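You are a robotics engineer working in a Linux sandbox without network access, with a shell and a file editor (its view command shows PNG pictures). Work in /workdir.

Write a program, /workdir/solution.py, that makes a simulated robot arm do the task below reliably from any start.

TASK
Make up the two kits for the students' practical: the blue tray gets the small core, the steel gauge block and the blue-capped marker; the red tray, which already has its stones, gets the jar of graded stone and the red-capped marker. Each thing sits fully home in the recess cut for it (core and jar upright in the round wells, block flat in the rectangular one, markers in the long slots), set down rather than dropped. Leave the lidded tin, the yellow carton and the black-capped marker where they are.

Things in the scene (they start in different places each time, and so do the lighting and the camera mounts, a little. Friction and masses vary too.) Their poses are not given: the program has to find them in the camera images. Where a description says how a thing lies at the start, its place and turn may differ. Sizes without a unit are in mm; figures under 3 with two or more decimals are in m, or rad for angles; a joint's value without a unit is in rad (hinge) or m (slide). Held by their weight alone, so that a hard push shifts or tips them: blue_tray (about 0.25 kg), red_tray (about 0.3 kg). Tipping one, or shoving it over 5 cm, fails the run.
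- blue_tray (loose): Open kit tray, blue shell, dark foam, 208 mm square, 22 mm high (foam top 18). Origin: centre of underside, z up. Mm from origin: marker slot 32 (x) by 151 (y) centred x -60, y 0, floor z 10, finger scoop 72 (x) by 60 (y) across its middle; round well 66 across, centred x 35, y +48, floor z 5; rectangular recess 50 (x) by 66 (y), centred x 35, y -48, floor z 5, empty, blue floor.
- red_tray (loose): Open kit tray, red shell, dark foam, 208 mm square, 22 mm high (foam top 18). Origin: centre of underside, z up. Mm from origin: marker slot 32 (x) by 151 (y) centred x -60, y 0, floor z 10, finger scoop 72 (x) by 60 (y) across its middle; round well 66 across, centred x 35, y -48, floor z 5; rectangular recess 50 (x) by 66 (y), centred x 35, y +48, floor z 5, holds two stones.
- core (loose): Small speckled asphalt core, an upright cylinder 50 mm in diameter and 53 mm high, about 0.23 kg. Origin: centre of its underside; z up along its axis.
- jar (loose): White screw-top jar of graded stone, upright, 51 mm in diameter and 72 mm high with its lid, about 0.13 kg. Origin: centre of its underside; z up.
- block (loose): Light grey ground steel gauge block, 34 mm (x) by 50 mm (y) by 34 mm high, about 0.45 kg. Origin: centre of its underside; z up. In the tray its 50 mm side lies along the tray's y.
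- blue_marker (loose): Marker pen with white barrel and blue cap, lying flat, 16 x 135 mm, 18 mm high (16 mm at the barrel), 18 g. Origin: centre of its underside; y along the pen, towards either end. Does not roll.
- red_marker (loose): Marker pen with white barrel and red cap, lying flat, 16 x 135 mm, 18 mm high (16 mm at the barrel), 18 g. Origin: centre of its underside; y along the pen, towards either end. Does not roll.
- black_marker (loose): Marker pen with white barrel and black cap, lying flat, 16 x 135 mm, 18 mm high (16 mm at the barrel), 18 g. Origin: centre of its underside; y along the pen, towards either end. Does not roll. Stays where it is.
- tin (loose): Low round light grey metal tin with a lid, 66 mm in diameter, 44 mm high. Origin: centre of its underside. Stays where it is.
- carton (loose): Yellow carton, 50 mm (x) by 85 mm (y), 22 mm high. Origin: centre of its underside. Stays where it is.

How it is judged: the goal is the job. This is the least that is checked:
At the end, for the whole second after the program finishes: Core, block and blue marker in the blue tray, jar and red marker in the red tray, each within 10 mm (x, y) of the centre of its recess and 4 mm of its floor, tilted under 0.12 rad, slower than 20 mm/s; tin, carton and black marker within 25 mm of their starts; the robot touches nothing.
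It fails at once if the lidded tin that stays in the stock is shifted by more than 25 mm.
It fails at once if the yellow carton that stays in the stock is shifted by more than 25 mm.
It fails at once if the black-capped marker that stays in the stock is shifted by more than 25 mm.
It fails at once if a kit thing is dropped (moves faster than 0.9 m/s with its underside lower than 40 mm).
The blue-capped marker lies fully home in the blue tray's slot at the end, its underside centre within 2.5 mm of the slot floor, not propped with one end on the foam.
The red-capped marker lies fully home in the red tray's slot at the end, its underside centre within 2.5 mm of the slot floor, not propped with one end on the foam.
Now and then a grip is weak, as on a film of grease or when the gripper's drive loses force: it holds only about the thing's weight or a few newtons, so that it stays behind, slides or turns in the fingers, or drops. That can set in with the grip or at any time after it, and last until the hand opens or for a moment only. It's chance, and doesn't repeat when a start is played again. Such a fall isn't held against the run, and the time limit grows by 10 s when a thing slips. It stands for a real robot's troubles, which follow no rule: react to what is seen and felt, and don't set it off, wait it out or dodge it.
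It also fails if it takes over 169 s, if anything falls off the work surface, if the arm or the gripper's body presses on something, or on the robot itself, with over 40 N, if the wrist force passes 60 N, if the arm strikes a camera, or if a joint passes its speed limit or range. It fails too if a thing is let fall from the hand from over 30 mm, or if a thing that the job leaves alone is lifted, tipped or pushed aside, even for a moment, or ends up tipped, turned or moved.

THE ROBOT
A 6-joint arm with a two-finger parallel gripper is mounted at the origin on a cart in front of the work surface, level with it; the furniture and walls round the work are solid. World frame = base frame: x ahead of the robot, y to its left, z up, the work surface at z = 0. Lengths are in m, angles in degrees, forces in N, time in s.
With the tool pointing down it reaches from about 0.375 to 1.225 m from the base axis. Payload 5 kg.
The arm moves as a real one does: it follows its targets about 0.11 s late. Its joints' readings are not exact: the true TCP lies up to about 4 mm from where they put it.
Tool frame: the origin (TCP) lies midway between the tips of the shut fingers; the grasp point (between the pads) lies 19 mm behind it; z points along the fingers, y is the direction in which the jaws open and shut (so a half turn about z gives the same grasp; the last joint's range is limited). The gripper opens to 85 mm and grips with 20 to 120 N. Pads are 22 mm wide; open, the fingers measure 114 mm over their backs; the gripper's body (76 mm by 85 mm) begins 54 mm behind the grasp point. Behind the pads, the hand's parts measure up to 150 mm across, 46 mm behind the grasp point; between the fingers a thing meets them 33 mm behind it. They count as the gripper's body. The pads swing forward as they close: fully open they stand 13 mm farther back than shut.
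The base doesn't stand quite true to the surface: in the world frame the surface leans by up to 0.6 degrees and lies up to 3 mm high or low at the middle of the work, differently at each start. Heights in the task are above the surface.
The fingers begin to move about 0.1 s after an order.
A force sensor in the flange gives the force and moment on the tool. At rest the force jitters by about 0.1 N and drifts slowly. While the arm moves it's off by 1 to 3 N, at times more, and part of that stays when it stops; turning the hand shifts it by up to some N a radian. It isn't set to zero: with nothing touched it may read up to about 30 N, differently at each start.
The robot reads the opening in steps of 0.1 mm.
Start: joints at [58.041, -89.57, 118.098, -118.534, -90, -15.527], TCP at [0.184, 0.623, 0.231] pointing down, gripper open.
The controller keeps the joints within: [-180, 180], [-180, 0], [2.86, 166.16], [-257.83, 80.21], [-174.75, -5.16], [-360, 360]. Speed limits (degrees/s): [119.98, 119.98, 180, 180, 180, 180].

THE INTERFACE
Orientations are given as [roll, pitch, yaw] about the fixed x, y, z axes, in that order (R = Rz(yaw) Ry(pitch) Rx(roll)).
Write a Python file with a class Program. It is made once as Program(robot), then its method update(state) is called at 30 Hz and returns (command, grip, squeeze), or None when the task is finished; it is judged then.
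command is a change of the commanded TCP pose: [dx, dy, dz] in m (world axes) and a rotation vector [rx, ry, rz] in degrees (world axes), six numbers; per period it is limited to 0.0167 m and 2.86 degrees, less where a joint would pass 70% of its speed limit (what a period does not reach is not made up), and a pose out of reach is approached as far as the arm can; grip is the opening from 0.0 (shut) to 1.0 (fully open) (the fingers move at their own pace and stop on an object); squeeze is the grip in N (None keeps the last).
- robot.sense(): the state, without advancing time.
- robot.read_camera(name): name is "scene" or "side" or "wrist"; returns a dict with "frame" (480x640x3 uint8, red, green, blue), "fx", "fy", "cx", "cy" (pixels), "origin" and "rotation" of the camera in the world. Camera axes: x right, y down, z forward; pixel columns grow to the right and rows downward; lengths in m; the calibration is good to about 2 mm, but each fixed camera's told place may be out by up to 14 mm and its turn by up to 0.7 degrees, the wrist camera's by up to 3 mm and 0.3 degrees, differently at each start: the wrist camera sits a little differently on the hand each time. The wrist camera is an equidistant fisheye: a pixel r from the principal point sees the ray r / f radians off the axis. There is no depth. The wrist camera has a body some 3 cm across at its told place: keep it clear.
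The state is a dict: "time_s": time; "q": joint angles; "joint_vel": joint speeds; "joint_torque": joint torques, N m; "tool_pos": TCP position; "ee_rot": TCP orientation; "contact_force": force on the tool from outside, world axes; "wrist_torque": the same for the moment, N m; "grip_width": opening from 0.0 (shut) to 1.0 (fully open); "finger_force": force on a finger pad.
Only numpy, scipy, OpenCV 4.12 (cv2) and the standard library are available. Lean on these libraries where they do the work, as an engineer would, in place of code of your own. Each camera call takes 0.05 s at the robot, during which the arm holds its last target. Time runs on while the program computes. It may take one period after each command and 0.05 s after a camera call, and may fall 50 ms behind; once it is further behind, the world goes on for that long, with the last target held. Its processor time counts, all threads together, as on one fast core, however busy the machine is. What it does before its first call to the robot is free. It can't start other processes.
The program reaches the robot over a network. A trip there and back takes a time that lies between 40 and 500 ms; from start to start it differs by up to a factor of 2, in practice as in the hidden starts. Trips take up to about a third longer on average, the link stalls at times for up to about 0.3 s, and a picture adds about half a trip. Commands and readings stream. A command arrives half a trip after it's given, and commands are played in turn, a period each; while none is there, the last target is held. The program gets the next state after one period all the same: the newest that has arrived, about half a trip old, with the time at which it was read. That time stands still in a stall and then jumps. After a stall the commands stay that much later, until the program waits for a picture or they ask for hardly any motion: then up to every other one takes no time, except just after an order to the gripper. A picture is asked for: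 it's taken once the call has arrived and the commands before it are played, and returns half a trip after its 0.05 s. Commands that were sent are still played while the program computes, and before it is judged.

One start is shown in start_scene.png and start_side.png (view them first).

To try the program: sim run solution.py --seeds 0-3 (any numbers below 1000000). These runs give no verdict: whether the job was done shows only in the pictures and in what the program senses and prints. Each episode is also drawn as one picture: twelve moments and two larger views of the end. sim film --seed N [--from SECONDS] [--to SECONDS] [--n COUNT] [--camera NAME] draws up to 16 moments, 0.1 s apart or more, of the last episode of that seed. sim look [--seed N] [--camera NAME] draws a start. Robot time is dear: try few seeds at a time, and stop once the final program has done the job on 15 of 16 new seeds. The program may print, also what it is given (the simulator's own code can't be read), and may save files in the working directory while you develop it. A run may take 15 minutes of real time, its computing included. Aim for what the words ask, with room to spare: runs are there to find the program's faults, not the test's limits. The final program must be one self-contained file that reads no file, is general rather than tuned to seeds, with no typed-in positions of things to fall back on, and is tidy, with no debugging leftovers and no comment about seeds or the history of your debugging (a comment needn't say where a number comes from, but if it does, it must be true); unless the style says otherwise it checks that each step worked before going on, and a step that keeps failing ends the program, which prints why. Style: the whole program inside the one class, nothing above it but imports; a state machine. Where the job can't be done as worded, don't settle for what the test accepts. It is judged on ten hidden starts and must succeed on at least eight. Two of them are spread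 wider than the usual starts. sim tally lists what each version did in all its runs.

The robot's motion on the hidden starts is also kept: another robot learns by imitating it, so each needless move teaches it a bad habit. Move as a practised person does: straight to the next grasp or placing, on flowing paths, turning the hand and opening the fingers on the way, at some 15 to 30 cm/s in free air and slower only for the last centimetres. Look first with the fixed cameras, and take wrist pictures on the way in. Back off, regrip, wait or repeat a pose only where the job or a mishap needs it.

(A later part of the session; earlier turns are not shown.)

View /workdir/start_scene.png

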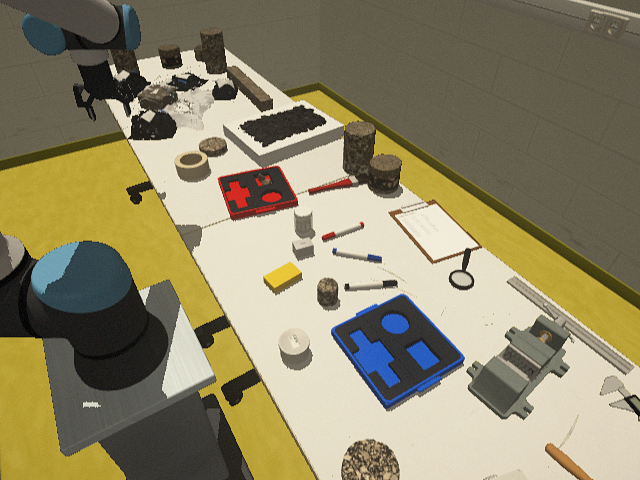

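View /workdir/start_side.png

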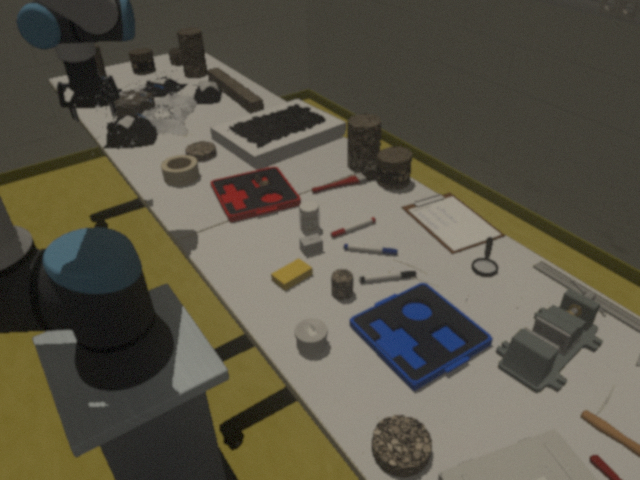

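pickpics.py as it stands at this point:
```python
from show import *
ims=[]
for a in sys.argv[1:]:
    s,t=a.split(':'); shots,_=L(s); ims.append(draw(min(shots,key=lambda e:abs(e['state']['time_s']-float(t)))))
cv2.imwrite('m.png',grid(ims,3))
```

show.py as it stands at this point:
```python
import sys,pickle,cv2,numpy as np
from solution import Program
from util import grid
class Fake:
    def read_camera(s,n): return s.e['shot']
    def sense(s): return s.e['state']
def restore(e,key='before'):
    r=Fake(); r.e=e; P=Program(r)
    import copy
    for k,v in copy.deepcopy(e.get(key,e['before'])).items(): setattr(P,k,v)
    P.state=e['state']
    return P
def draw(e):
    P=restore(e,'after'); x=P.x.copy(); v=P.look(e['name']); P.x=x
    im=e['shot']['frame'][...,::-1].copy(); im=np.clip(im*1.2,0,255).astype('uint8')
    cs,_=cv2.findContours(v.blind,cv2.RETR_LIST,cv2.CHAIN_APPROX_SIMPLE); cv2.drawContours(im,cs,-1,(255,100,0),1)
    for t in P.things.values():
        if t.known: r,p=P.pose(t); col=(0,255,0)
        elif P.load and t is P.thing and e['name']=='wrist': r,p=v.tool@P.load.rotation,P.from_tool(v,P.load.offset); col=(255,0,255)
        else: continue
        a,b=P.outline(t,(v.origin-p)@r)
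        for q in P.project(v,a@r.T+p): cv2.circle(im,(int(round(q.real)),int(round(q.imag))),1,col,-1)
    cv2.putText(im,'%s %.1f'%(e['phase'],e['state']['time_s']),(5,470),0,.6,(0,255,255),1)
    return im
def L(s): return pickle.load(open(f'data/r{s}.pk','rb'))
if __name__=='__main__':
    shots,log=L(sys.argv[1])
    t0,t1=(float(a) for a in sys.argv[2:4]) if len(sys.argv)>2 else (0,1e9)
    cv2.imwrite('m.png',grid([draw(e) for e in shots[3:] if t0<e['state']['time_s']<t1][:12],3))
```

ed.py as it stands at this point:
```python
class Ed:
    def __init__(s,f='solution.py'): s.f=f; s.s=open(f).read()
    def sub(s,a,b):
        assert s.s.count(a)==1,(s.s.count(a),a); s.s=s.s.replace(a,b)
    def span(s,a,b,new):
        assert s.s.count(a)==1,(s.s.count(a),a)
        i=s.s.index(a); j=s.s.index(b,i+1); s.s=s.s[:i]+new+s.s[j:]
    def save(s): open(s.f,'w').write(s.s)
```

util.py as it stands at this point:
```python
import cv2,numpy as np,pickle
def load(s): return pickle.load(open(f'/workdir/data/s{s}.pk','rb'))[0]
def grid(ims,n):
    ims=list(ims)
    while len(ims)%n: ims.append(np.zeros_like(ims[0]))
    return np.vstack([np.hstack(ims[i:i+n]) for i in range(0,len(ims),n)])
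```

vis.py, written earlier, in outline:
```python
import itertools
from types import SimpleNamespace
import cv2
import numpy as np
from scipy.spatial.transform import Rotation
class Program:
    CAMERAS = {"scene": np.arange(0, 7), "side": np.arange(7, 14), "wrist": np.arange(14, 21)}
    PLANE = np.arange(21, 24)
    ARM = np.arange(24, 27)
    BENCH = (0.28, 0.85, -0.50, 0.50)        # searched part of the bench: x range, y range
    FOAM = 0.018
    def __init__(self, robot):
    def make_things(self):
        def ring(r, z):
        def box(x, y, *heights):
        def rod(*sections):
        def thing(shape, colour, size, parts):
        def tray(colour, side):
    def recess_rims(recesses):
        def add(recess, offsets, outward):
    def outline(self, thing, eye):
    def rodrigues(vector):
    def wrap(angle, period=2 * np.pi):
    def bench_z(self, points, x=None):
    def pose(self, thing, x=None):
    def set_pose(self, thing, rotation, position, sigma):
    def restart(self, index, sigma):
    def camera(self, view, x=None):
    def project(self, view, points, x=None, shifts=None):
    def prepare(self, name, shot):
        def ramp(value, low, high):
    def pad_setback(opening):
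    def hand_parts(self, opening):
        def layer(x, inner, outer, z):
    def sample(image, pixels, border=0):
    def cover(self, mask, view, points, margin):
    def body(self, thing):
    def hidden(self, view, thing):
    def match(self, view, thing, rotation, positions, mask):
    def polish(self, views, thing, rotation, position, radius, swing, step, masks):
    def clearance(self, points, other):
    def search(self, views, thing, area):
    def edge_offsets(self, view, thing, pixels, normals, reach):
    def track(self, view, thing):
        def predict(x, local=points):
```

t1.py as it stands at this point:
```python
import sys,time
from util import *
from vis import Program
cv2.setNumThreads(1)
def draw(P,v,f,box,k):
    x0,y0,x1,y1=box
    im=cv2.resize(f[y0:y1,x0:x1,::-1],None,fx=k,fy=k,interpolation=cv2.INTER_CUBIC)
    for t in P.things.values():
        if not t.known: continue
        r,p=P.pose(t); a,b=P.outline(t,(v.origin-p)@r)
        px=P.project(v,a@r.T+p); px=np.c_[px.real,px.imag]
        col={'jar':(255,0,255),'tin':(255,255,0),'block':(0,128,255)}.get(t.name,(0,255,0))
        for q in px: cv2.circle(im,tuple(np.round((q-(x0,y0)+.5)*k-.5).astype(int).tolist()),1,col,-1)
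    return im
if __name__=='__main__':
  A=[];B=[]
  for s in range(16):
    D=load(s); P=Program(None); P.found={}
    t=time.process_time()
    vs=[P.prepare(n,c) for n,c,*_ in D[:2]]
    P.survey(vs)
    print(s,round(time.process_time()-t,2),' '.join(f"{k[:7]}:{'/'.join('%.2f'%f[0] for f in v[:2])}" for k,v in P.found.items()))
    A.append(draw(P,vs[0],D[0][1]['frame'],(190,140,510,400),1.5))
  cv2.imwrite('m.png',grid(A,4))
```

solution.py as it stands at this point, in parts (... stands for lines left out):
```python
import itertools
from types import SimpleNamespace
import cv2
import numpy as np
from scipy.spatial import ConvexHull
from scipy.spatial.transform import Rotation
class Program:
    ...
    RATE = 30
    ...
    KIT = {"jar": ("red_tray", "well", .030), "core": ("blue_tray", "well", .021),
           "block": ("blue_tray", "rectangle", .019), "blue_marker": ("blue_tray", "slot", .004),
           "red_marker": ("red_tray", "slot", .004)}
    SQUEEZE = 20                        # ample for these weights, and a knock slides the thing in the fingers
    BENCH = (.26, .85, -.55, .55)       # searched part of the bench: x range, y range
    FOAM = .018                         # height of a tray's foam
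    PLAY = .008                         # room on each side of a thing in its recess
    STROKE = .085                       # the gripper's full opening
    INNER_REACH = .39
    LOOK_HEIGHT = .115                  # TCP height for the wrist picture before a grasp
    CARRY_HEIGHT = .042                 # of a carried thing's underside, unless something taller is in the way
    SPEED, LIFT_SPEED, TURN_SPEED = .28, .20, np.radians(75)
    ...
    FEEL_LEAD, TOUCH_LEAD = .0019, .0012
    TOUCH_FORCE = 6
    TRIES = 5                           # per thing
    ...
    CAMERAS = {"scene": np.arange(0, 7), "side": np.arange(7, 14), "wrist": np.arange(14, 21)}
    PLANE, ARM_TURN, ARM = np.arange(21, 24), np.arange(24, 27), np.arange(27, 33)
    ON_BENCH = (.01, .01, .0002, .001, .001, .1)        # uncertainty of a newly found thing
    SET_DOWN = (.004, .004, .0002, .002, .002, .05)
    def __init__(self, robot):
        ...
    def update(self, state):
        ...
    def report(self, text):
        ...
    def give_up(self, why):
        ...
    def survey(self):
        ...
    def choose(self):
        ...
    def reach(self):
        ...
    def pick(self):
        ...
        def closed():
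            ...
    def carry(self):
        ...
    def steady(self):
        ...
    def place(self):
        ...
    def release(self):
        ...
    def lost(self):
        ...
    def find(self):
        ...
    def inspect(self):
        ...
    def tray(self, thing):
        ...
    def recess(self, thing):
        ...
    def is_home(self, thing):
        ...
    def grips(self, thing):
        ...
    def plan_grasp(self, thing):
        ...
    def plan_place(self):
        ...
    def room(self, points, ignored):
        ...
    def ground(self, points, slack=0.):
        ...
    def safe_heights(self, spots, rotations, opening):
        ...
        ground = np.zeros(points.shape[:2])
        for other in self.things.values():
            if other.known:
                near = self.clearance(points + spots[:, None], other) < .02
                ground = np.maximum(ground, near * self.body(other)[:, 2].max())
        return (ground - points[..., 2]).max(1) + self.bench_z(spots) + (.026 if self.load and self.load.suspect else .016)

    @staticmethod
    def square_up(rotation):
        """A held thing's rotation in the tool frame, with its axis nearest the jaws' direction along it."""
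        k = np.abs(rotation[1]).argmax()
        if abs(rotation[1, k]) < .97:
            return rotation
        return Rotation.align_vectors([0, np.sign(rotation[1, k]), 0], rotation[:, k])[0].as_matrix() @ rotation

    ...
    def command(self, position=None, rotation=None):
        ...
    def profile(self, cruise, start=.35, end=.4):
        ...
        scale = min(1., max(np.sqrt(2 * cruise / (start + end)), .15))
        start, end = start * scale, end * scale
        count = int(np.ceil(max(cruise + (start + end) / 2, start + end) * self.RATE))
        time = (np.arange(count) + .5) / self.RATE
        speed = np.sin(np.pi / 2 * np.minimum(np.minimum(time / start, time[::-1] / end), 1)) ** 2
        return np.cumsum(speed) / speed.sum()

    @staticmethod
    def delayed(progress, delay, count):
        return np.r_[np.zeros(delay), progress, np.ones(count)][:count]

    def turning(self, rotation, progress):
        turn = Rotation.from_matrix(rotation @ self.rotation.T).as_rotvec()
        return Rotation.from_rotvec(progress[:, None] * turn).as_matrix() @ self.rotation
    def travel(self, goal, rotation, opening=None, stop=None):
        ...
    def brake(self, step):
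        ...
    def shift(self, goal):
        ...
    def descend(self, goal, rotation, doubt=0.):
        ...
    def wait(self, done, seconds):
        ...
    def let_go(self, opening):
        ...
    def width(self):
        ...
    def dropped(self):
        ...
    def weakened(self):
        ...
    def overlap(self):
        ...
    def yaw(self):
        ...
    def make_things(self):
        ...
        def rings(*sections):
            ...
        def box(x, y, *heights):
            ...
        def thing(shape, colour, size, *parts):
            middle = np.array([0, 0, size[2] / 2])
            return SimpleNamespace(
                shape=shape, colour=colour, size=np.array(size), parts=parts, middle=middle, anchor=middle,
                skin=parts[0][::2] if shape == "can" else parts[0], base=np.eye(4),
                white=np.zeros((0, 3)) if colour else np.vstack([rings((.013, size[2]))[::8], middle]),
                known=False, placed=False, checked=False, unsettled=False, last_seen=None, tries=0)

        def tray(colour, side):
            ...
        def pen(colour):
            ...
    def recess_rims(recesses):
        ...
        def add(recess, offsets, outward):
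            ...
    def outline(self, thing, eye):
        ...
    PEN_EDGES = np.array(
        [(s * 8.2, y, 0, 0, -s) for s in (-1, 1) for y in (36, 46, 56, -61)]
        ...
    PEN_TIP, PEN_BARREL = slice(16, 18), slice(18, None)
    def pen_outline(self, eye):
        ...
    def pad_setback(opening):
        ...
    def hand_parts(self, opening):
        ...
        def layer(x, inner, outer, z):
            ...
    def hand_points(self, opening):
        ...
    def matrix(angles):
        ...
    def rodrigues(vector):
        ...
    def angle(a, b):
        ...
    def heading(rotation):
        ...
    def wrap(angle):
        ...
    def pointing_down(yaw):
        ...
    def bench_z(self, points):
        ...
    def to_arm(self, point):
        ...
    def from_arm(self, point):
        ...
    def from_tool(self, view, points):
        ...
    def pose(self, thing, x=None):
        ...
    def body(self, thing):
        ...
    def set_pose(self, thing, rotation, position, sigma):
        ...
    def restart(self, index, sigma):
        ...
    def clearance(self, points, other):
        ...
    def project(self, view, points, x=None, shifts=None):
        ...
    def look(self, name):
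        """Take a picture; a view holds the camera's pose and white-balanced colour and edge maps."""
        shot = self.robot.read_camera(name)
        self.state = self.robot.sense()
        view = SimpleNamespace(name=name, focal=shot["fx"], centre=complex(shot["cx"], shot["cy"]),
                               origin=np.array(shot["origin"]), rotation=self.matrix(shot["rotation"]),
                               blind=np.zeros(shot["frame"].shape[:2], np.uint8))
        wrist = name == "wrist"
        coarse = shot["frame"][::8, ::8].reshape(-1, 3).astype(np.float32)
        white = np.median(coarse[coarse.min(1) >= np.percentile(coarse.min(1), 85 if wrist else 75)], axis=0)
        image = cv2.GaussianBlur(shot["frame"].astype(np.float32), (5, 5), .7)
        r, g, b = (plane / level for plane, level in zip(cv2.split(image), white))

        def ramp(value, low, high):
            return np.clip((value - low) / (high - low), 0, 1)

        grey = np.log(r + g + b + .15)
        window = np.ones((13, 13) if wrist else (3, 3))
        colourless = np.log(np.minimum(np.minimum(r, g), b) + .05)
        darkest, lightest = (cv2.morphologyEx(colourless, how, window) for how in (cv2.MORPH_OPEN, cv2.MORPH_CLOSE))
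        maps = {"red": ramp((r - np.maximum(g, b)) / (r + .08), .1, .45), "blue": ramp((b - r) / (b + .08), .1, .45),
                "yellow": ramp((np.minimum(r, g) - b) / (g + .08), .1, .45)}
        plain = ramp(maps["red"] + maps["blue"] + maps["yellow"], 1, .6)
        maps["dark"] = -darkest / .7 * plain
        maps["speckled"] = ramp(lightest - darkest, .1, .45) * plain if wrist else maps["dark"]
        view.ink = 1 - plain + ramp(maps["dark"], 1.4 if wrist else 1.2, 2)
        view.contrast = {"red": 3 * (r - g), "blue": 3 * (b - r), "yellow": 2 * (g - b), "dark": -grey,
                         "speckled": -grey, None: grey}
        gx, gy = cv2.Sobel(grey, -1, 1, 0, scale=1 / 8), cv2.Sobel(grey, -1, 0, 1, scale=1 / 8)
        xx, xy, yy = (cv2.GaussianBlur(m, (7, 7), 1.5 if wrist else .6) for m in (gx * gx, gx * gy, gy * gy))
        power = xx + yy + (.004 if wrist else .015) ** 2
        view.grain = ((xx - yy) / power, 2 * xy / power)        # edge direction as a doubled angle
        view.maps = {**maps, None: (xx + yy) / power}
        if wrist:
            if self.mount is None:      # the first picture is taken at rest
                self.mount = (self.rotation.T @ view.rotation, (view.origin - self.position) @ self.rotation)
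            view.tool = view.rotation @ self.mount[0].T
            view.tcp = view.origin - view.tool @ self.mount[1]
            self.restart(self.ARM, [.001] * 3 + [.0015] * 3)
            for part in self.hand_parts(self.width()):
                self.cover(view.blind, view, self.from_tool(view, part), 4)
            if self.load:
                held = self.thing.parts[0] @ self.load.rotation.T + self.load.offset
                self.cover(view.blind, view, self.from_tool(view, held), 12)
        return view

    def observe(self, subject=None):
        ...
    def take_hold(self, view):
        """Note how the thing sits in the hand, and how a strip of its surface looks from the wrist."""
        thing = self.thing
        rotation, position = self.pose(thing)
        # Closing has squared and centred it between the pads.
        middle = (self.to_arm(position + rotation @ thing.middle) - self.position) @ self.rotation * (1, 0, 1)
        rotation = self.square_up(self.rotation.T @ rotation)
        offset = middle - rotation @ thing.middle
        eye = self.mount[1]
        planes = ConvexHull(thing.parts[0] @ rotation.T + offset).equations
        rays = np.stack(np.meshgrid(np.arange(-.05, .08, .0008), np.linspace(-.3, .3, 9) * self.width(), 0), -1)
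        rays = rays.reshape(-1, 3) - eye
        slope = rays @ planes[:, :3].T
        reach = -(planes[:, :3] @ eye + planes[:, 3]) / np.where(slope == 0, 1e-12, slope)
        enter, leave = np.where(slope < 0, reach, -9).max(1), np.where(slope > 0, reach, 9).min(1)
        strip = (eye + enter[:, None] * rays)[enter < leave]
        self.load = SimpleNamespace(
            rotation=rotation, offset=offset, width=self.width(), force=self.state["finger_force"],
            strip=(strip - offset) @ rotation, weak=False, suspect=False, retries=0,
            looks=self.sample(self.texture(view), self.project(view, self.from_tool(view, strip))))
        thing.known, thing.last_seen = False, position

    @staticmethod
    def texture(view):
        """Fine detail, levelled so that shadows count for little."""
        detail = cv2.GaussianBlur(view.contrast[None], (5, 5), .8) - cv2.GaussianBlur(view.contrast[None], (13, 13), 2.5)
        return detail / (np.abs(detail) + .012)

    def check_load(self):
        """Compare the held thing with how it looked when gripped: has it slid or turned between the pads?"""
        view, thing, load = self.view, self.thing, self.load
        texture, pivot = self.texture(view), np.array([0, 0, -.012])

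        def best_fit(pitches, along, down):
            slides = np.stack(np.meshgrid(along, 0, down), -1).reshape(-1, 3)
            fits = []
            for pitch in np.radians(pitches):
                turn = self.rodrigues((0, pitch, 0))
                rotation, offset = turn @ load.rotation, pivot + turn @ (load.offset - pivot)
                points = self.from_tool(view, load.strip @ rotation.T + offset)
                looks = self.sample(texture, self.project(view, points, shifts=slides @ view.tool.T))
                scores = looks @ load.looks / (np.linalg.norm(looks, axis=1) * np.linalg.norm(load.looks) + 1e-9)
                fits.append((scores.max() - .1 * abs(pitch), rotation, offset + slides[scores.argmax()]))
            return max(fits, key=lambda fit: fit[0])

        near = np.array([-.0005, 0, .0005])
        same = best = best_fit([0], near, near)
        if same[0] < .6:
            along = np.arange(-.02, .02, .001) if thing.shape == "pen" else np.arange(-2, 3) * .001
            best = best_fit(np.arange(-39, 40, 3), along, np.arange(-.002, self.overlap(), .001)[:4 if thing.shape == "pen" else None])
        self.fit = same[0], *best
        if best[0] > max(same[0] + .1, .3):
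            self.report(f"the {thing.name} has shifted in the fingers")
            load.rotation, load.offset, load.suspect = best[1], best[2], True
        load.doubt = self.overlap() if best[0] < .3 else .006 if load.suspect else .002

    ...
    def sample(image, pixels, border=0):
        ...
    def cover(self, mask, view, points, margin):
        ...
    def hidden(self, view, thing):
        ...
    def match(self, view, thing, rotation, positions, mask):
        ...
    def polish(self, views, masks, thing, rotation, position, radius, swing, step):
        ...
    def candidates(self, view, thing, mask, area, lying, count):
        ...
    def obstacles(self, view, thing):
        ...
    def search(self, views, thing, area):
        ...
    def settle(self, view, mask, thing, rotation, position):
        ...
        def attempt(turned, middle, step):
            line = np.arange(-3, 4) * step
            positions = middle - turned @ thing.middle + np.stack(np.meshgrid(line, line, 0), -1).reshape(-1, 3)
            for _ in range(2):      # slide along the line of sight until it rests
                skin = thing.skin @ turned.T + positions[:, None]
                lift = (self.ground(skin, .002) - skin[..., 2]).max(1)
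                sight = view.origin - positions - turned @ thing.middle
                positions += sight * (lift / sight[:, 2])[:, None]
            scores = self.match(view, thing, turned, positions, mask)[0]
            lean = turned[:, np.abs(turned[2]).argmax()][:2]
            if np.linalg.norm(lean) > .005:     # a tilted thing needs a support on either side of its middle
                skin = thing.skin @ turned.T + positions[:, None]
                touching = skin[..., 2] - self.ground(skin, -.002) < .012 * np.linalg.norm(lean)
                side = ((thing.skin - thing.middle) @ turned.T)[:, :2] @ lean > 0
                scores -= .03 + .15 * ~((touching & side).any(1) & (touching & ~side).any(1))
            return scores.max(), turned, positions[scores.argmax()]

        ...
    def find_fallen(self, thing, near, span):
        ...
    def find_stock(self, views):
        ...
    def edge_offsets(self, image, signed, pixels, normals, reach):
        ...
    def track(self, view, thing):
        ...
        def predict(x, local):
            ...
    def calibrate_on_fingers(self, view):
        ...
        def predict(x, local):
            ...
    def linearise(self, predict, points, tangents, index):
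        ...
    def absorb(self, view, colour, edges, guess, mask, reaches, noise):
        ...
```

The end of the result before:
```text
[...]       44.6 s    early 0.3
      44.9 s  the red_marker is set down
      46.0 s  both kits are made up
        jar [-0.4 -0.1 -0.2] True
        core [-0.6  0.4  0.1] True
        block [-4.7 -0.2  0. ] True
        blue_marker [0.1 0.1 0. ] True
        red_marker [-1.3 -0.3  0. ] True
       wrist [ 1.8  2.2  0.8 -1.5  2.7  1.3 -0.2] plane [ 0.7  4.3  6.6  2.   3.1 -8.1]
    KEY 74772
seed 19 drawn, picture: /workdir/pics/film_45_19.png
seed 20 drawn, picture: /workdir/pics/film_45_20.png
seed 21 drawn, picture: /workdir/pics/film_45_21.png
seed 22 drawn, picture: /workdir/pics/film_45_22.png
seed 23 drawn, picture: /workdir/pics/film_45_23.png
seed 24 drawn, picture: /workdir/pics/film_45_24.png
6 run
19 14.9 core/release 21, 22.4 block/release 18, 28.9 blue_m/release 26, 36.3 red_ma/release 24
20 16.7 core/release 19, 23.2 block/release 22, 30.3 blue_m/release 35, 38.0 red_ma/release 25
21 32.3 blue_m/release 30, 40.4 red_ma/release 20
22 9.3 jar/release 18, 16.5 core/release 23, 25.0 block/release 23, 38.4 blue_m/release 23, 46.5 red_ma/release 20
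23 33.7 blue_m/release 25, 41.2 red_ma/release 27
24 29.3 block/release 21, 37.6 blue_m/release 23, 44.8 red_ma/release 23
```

```bash
cd /workdir; python3 pickpics.py 22:21 22:23.7 22:26.3 23:20.8 23:23.5 22:29.4 24:25.6 24:27.9 22:31.5; python3 - <<'E'
from show import *
for s in (22,23,24):
    _,log=L(s); v=[(l['time_s'],l['finger_force'],l['grip_width']*85) for l in log if l['name']=='block' and l['phase'] in('carry','place')]
    print(s,' '.join('%.1f:%.1f/%.1f'%b for a,b in zip([(0,0,0)]+v,v) if abs(a[1]-b[1])>1))
E
```

View /workdir/m.png

```text
22 20.9:21.5/49.3 28.5:20.5/49.6
23 21.4:20.4/33.3
24 22.6:22.3/49.3 23.0:0.0/43.2 25.5:22.1/49.3
```

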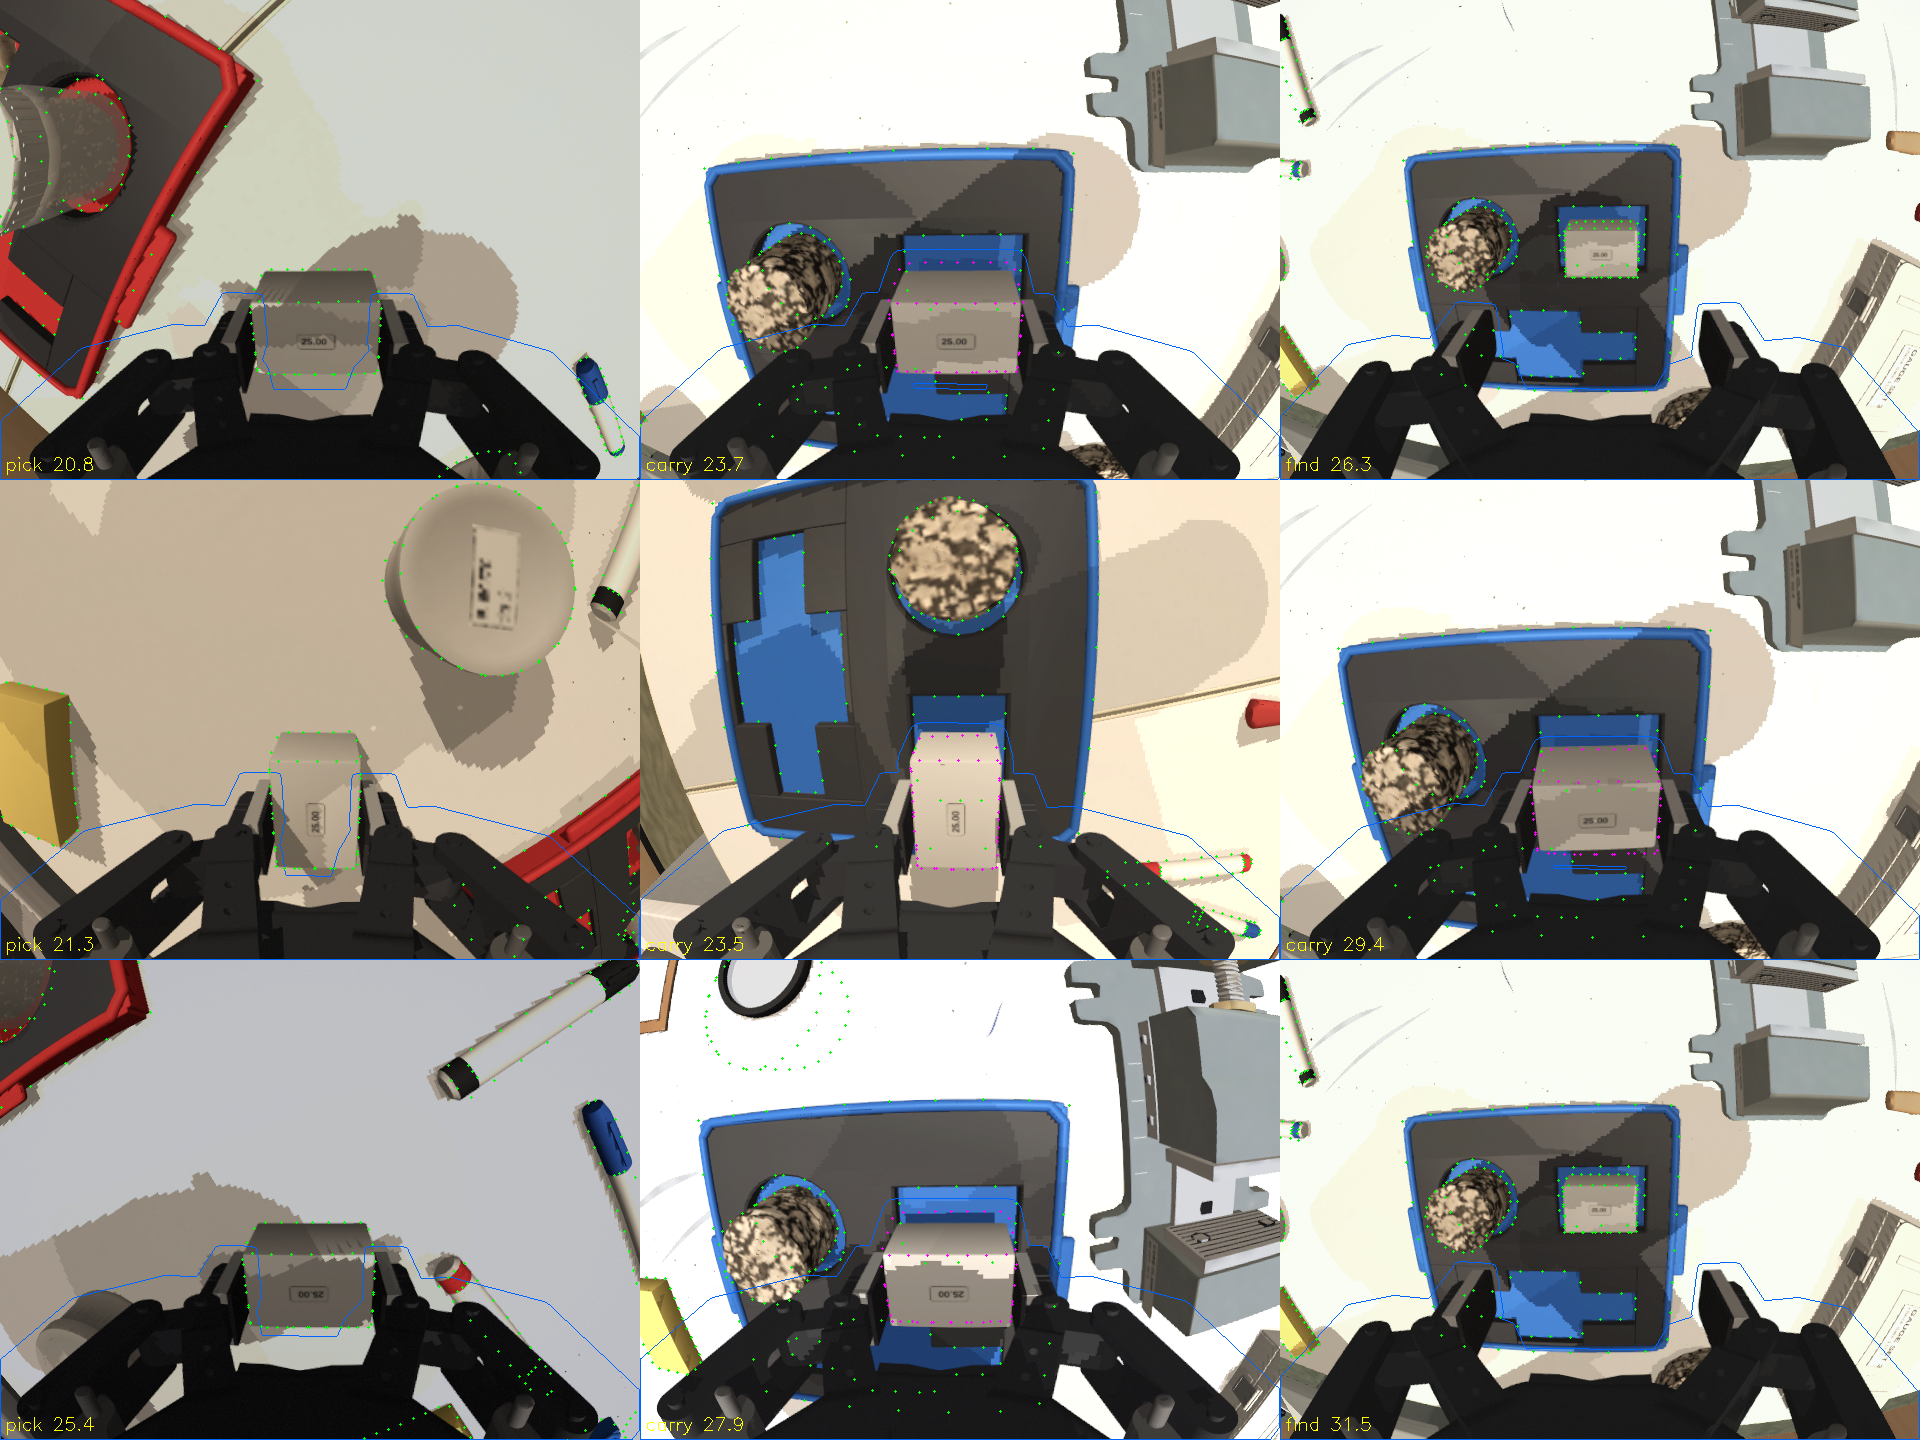

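```bash
cd /workdir; cat > tx.py <<'E'
from show import *
import itertools
np.set_printoptions(precision=2,suppress=True,linewidth=220)
def feats(v,mode):
    g=v.contrast[None]
    if mode=='dog':
        d=cv2.GaussianBlur(g,(5,5),.8)-cv2.GaussianBlur(g,(13,13),2.5); return [d/(abs(d)+.012)]
    if mode=='grain': return list(v.grain)
    if mode=='ridge':
        m=abs(cv2.Sobel(cv2.GaussianBlur(g,(5,5),.8),-1,0,1,scale=1/8)); m=m/(m+.01); return [m-cv2.blur(m,(1,13))]
    if mode=='ridge2':
        m=abs(cv2.Sobel(cv2.GaussianBlur(g,(9,3),2,sigmaY=.7),-1,0,1,scale=1/8)); b=cv2.blur(m,(1,13)); return [(m-b)/(b+.004)]
R={}
for s in sys.argv[1:]:
    shots,_=L(s)
    for a,b in zip(shots,shots[1:]):
        if a['phase']=='pick' and b['phase']=='carry':
            A=restore(a); va=A.look('wrist'); B=restore(b); vb=B.look('wrist'); ld=B.load; pen=B.thing.shape=='pen'
            pts=ld.strip@ld.rotation.T+ld.offset
            for mode in ('dog','grain','ridge','ridge2'):
                ref=np.concatenate([A.sample(f,A.project(va,A.from_tool(va,pts))) for f in feats(va,mode)]); F=feats(vb,mode)
                sl=np.stack(np.meshgrid(np.arange(-20,21)*.001 if pen else np.arange(-1,2)*.0005,0,np.arange(-3,4)*.001 if pen else np.arange(-30,31)*.001),-1).reshape(-1,3); best=[]
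                for pit in np.radians(np.arange(-39,40,3)):
                    T=B.rodrigues((0,pit,0)); pv=np.array([0,0,-.012])
                    px=B.project(vb,B.from_tool(vb,(pts-pv)@T.T+pv),shifts=sl@vb.tool.T)
                    l=np.concatenate([B.sample(f,px) for f in F],1); best.append(l@ref/np.linalg.norm(l,axis=1)/np.linalg.norm(ref))
                best=np.array(best); n=np.abs(sl).max(1)
                R.setdefault((B.thing.name[-4:],mode),[]).append((best[13][n<.0011].max(),best.max(),best[13][n>.0035].max()))
for k,v in sorted(R.items()): v=np.array(v); print(k,'same',v[:,0],'gain',v[:,1]-v[:,0],'slid',v[:,2])
E
export OMP_NUM_THREADS=1 OPENBLAS_NUM_THREADS=1; python3 tx.py 19 20 21 22 23 24 | cut -c1-260
python3 - <<'E'
from show import *
from t1 import draw as d2
shots,_=L(24); cv2.imwrite('m.png',np.hstack([cv2.resize(shots[k]['shot']['frame'][140:400,190:510,::-1],None,fx=3,fy=3,interpolation=cv2.INTER_CUBIC) for k in (1,2)]))
E
```

View /workdir/m.png

```text
('core', 'dog') same [0.97 0.92 0.96 0.96 0.96 0.94] gain [0. 0. 0. 0. 0. 0.] slid [0.14 0.11 0.08 0.14 0.14 0.14]
('core', 'grain') same [0.99 0.89 0.98 0.98 0.99 0.97] gain [0. 0. 0. 0. 0. 0.] slid [0.43 0.48 0.45 0.44 0.49 0.51]
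('core', 'ridge') same [0.85 0.66 0.85 0.87 0.87 0.81] gain [0. 0. 0. 0. 0. 0.] slid [0.14 0.11 0.1  0.13 0.09 0.12]
('core', 'ridge2') same [0.94 0.79 0.91 0.95 0.93 0.9 ] gain [0. 0. 0. 0. 0. 0.] slid [0.15 0.16 0.11 0.15 0.12 0.11]
('jar', 'dog') same [0.63 0.57 0.57 0.61 0.61 0.71] gain [0.   0.02 0.01 0.   0.   0.  ] slid [0.24 0.18 0.16 0.12 0.15 0.13]
('jar', 'grain') same [0.96 0.69 0.87 0.79 0.77 0.83] gain [0.   0.01 0.   0.   0.   0.  ] slid [0.67 0.58 0.53 0.56 0.56 0.59]
('jar', 'ridge') same [0.88 0.57 0.8  0.73 0.48 0.72] gain [0.   0.05 0.   0.   0.02 0.  ] slid [0.25 0.12 0.21 0.2  0.14 0.12]
('jar', 'ridge2') same [0.91 0.53 0.8  0.75 0.4  0.78] gain [0.   0.07 0.   0.   0.14 0.  ] slid [0.23 0.16 0.18 0.24 0.18 0.12]
('lock', 'dog') same [0.48 0.48 0.37 0.17 0.63 0.39 0.17] gain [0.03 0.   0.07 0.12 0.   0.04 0.18] slid [0.21 0.1  0.17 0.21 0.21 0.26 0.22]
('lock', 'grain') same [0.83 0.81 0.81 0.72 0.81 0.77 0.77] gain [0. 0. 0. 0. 0. 0. 0.] slid [0.71 0.68 0.68 0.61 0.63 0.67 0.66]
('lock', 'ridge') same [0.65 0.57 0.53 0.53 0.52 0.71 0.5 ] gain [0. 0. 0. 0. 0. 0. 0.] slid [0.23 0.16 0.34 0.16 0.42 0.22 0.16]
('lock', 'ridge2') same [0.63 0.54 0.57 0.67 0.65 0.79 0.63] gain [0. 0. 0. 0. 0. 0. 0.] slid [0.22 0.15 0.29 0.22 0.41 0.24 0.27]
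('rker', 'dog') same [0.82 0.58 0.46 0.53 0.75 0.71 0.7  0.64 0.7  0.27 0.61 0.61] gain [0.04 0.05 0.   0.   0.02 0.   0.   0.03 0.   0.1  0.   0.  ] slid [0.49 0.4  0.32 0.33 0.44 0.47 0.38 0.38 0.4  0.25 0.38 0.43]
('rker', 'grain') same [0.91 0.74 0.7  0.73 0.86 0.86 0.86 0.71 0.69 0.71 0.83 0.75] gain [0.   0.08 0.   0.   0.01 0.   0.   0.   0.   0.02 0.   0.  ] slid [0.65 0.57 0.48 0.51 0.58 0.7  0.58 0.54 0.49 0.58 0.57 0.55]
('rker', 'ridge') same [0.76 0.4  0.36 0.64 0.71 0.44 0.54 0.46 0.61 0.27 0.52 0.38] gain [0.   0.09 0.03 0.   0.   0.01 0.03 0.02 0.   0.11 0.   0.  ] slid [0.42 0.22 0.11 0.28 0.25 0.11 0.15 0.19 0.3  0.21 0.23 0.17]
('rker', 'ridge2') same [0.82 0.51 0.43 0.74 0.78 0.52 0.64 0.56 0.73 0.38 0.66 0.45] gain [0.   0.11 0.04 0.   0.   0.01 0.01 0.   0.   0.08 0.   0.  ] slid [0.42 0.2  0.13 0.31 0.28 0.11 0.21 0.26 0.31 0.27 0.31 0.2 ]
```

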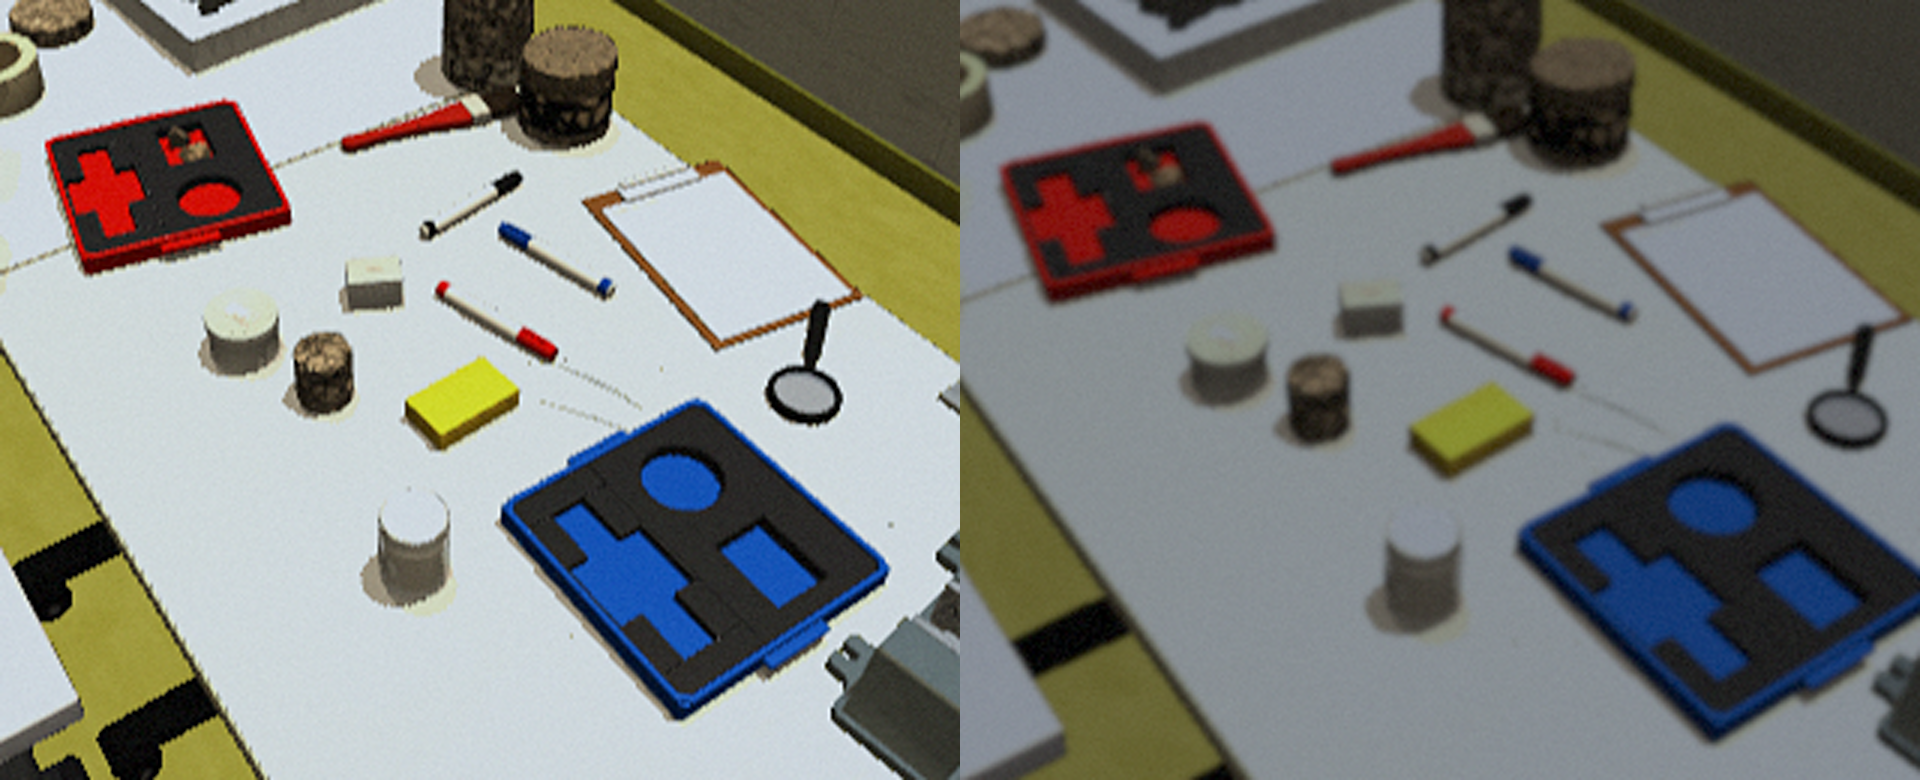

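```bash
cd /workdir; python3 - <<'E'
from ed import Ed
e=Ed()
e.span("    @staticmethod\n    def texture(","    def check_load(",'''    def appearance(self, view, pixels):
        """Unit vectors, one per row of pixels, of the edge directions and cross edges there.

        Both ignore which side of an edge is the lighter, for that changes with the background.
        """
        if not hasattr(view, "cross_edges"):
            edges = np.abs(cv2.Sobel(cv2.GaussianBlur(view.contrast[None], (5, 5), .8), -1, 0, 1, scale=1 / 8))
            edges /= edges + .01
            view.cross_edges = edges - cv2.blur(edges, (1, 13))
        parts = (np.concatenate([self.sample(m, pixels) for m in maps], -1) for maps in (view.grain, [view.cross_edges]))
        return np.concatenate([p / (np.linalg.norm(p, axis=-1, keepdims=True) + 1e-9) for p in parts], -1) / 2 ** .5

''')
e.sub("looks=self.sample(self.texture(view), self.project(","looks=self.appearance(view, self.project(")
e.sub("np.linspace(-.3, .3, 9)","np.linspace(-.3, .3, 7)")
e.span("        texture, pivot =","    @staticmethod\n    def sample",'''        pivot = np.array([0, 0, -.012])

        def best_fit(pitches, along, down):
            slides = np.stack(np.meshgrid(along, 0, down), -1).reshape(-1, 3)
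            fits = []
            for pitch in np.radians(pitches):
                turn = self.rodrigues((0, pitch, 0))
                rotation, offset = turn @ load.rotation, pivot + turn @ (load.offset - pivot)
                points = self.from_tool(view, load.strip @ rotation.T + offset)
                scores = self.appearance(view, self.project(view, points, shifts=slides @ view.tool.T)) @ load.looks
                fits.append((scores.max() - .15 * abs(pitch), rotation, offset + slides[scores.argmax()]))
            return max(fits, key=lambda fit: fit[0])

        near = np.array([-.0005, 0, .0005])
        same = best = best_fit([0], near, near)
        if same[0] < .7:
            along, down = (np.arange(-.02, .02, .001), [0, .002]) if thing.shape == "pen" else (
                near, np.arange(-.002, self.overlap(), .001))
            best = best_fit(np.arange(-36, 37, 4), along, down)
        self.fit = same[0], *best
        if best[0] > max(same[0] + .1, .4):
            self.report(f"the {thing.name} has shifted in the fingers")
            load.rotation, load.offset, load.suspect = best[1], best[2], True
        load.doubt = self.overlap() if best[0] < .4 else .006 if load.suspect else .002

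''')
e.span("        gx, gy = cv2.Sobel(grey","        power =",'''        xx = xy = yy = 0
        for plane in (grey, .7 * np.log((r + g + .1) / (2 * b + .1))):      # brightness and tint
            gx, gy = cv2.Sobel(plane, -1, 1, 0, scale=1 / 8), cv2.Sobel(plane, -1, 0, 1, scale=1 / 8)
            xx, xy, yy = xx + gx * gx, xy + gx * gy, yy + gy * gy
        xx, xy, yy = (cv2.GaussianBlur(m, (7, 7), 1.5 if wrist else .6) for m in (xx, xy, yy))
''')
e.sub("np.vstack([rings((.013, size[2]))[::8], middle])","np.vstack([rings((size[0] / 2 - .004, size[2]))[::4], middle])")
e.sub("scores -= .03 + .15 *","scores -= .06 + .15 *")
e.save()
E
cat > mg.py <<'E'
from show import *
from util import load
import glob,re
np.set_printoptions(precision=2,suppress=True,linewidth=250)
def starts():
    for s in range(16): D=load(s); yield s,[dict(shot=d[1],state=d[2],name=d[0]) for d in D[:2]]
    for s in sorted(int(re.findall(r'\d+',f)[0]) for f in glob.glob('data/r*.pk')):
        if s>15: yield s,L(s)[0][1:3]
from t1 import draw as d2
R={};ims=[]
for s,es in starts():
    r=Fake(); P=Program(r); vs=[]
    for e in es: r.e=e; vs.append(P.look(e['name']))
    S=P.search
    def search(v,t,a):
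        f=S(v,t,a)
        if t.shape!='tray':
            C=P.candidates
            def cand(*k):
                m=k[2].copy(); P.cover(m,k[0],(f[2]+f[1]@t.anchor)+np.array([[.02,0,0],[-.02,0,0],[0,.02,0],[0,-.02,0]]),0)
                return [c for c in C(k[0],k[1],m,*k[3:]) if np.linalg.norm(c[2]-f[2])>.025]
            P.candidates=cand; g=S(v,t,a); P.candidates=C
            R.setdefault(t.name,[]).append((s,f[0],g[0]))
        return f
    P.search=search; P.find_stock(vs); ims.append(d2(P,vs[0],es[0]['shot']['frame'],(190,140,510,400),1.2))
for k,v in R.items():
    v=np.array(v); m=v[:,1]-v[:,2]; i=np.argsort(m)[:4]; print(k,'min score %.2f'%v[:,1].min(),'worst',' '.join('%d:%.2f/%.2f'%tuple(v[j]) for j in i))
cv2.imwrite('m.png',grid(ims[-25:],5))
E
sed -i 's/^from vis import Program/from solution import Program/' t1.py; export OMP_NUM_THREADS=1 OPENBLAS_NUM_THREADS=1; python3 mg.py
```

```text
carton min score 0.69 worst 0:0.76/0.40 9:0.70/0.32 22:0.72/0.29 7:0.80/0.36
core min score 0.82 worst 15:0.87/0.61 12:0.92/0.64 7:0.96/0.66 5:0.96/0.61
jar min score 0.54 worst 2:0.54/0.51 14:0.56/0.44 24:0.57/0.43 18:0.56/0.39
blue_marker min score 0.57 worst 22:0.57/-1.00 6:0.59/-1.00 7:0.59/-1.00 10:0.61/-1.00
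red_marker min score 0.67 worst 22:0.73/0.60 8:0.70/0.55 18:0.75/0.61 10:0.67/0.51
tin min score 0.55 worst 20:0.55/0.48 11:0.61/0.53 21:0.61/0.49 8:0.63/0.51
block min score 0.55 worst 23:0.57/0.53 16:0.56/0.52 11:0.64/0.59 8:0.69/0.62
black_marker min score 0.60 worst 4:0.60/0.55 11:0.75/0.64 14:0.73/0.62 2:0.81/0.69
```

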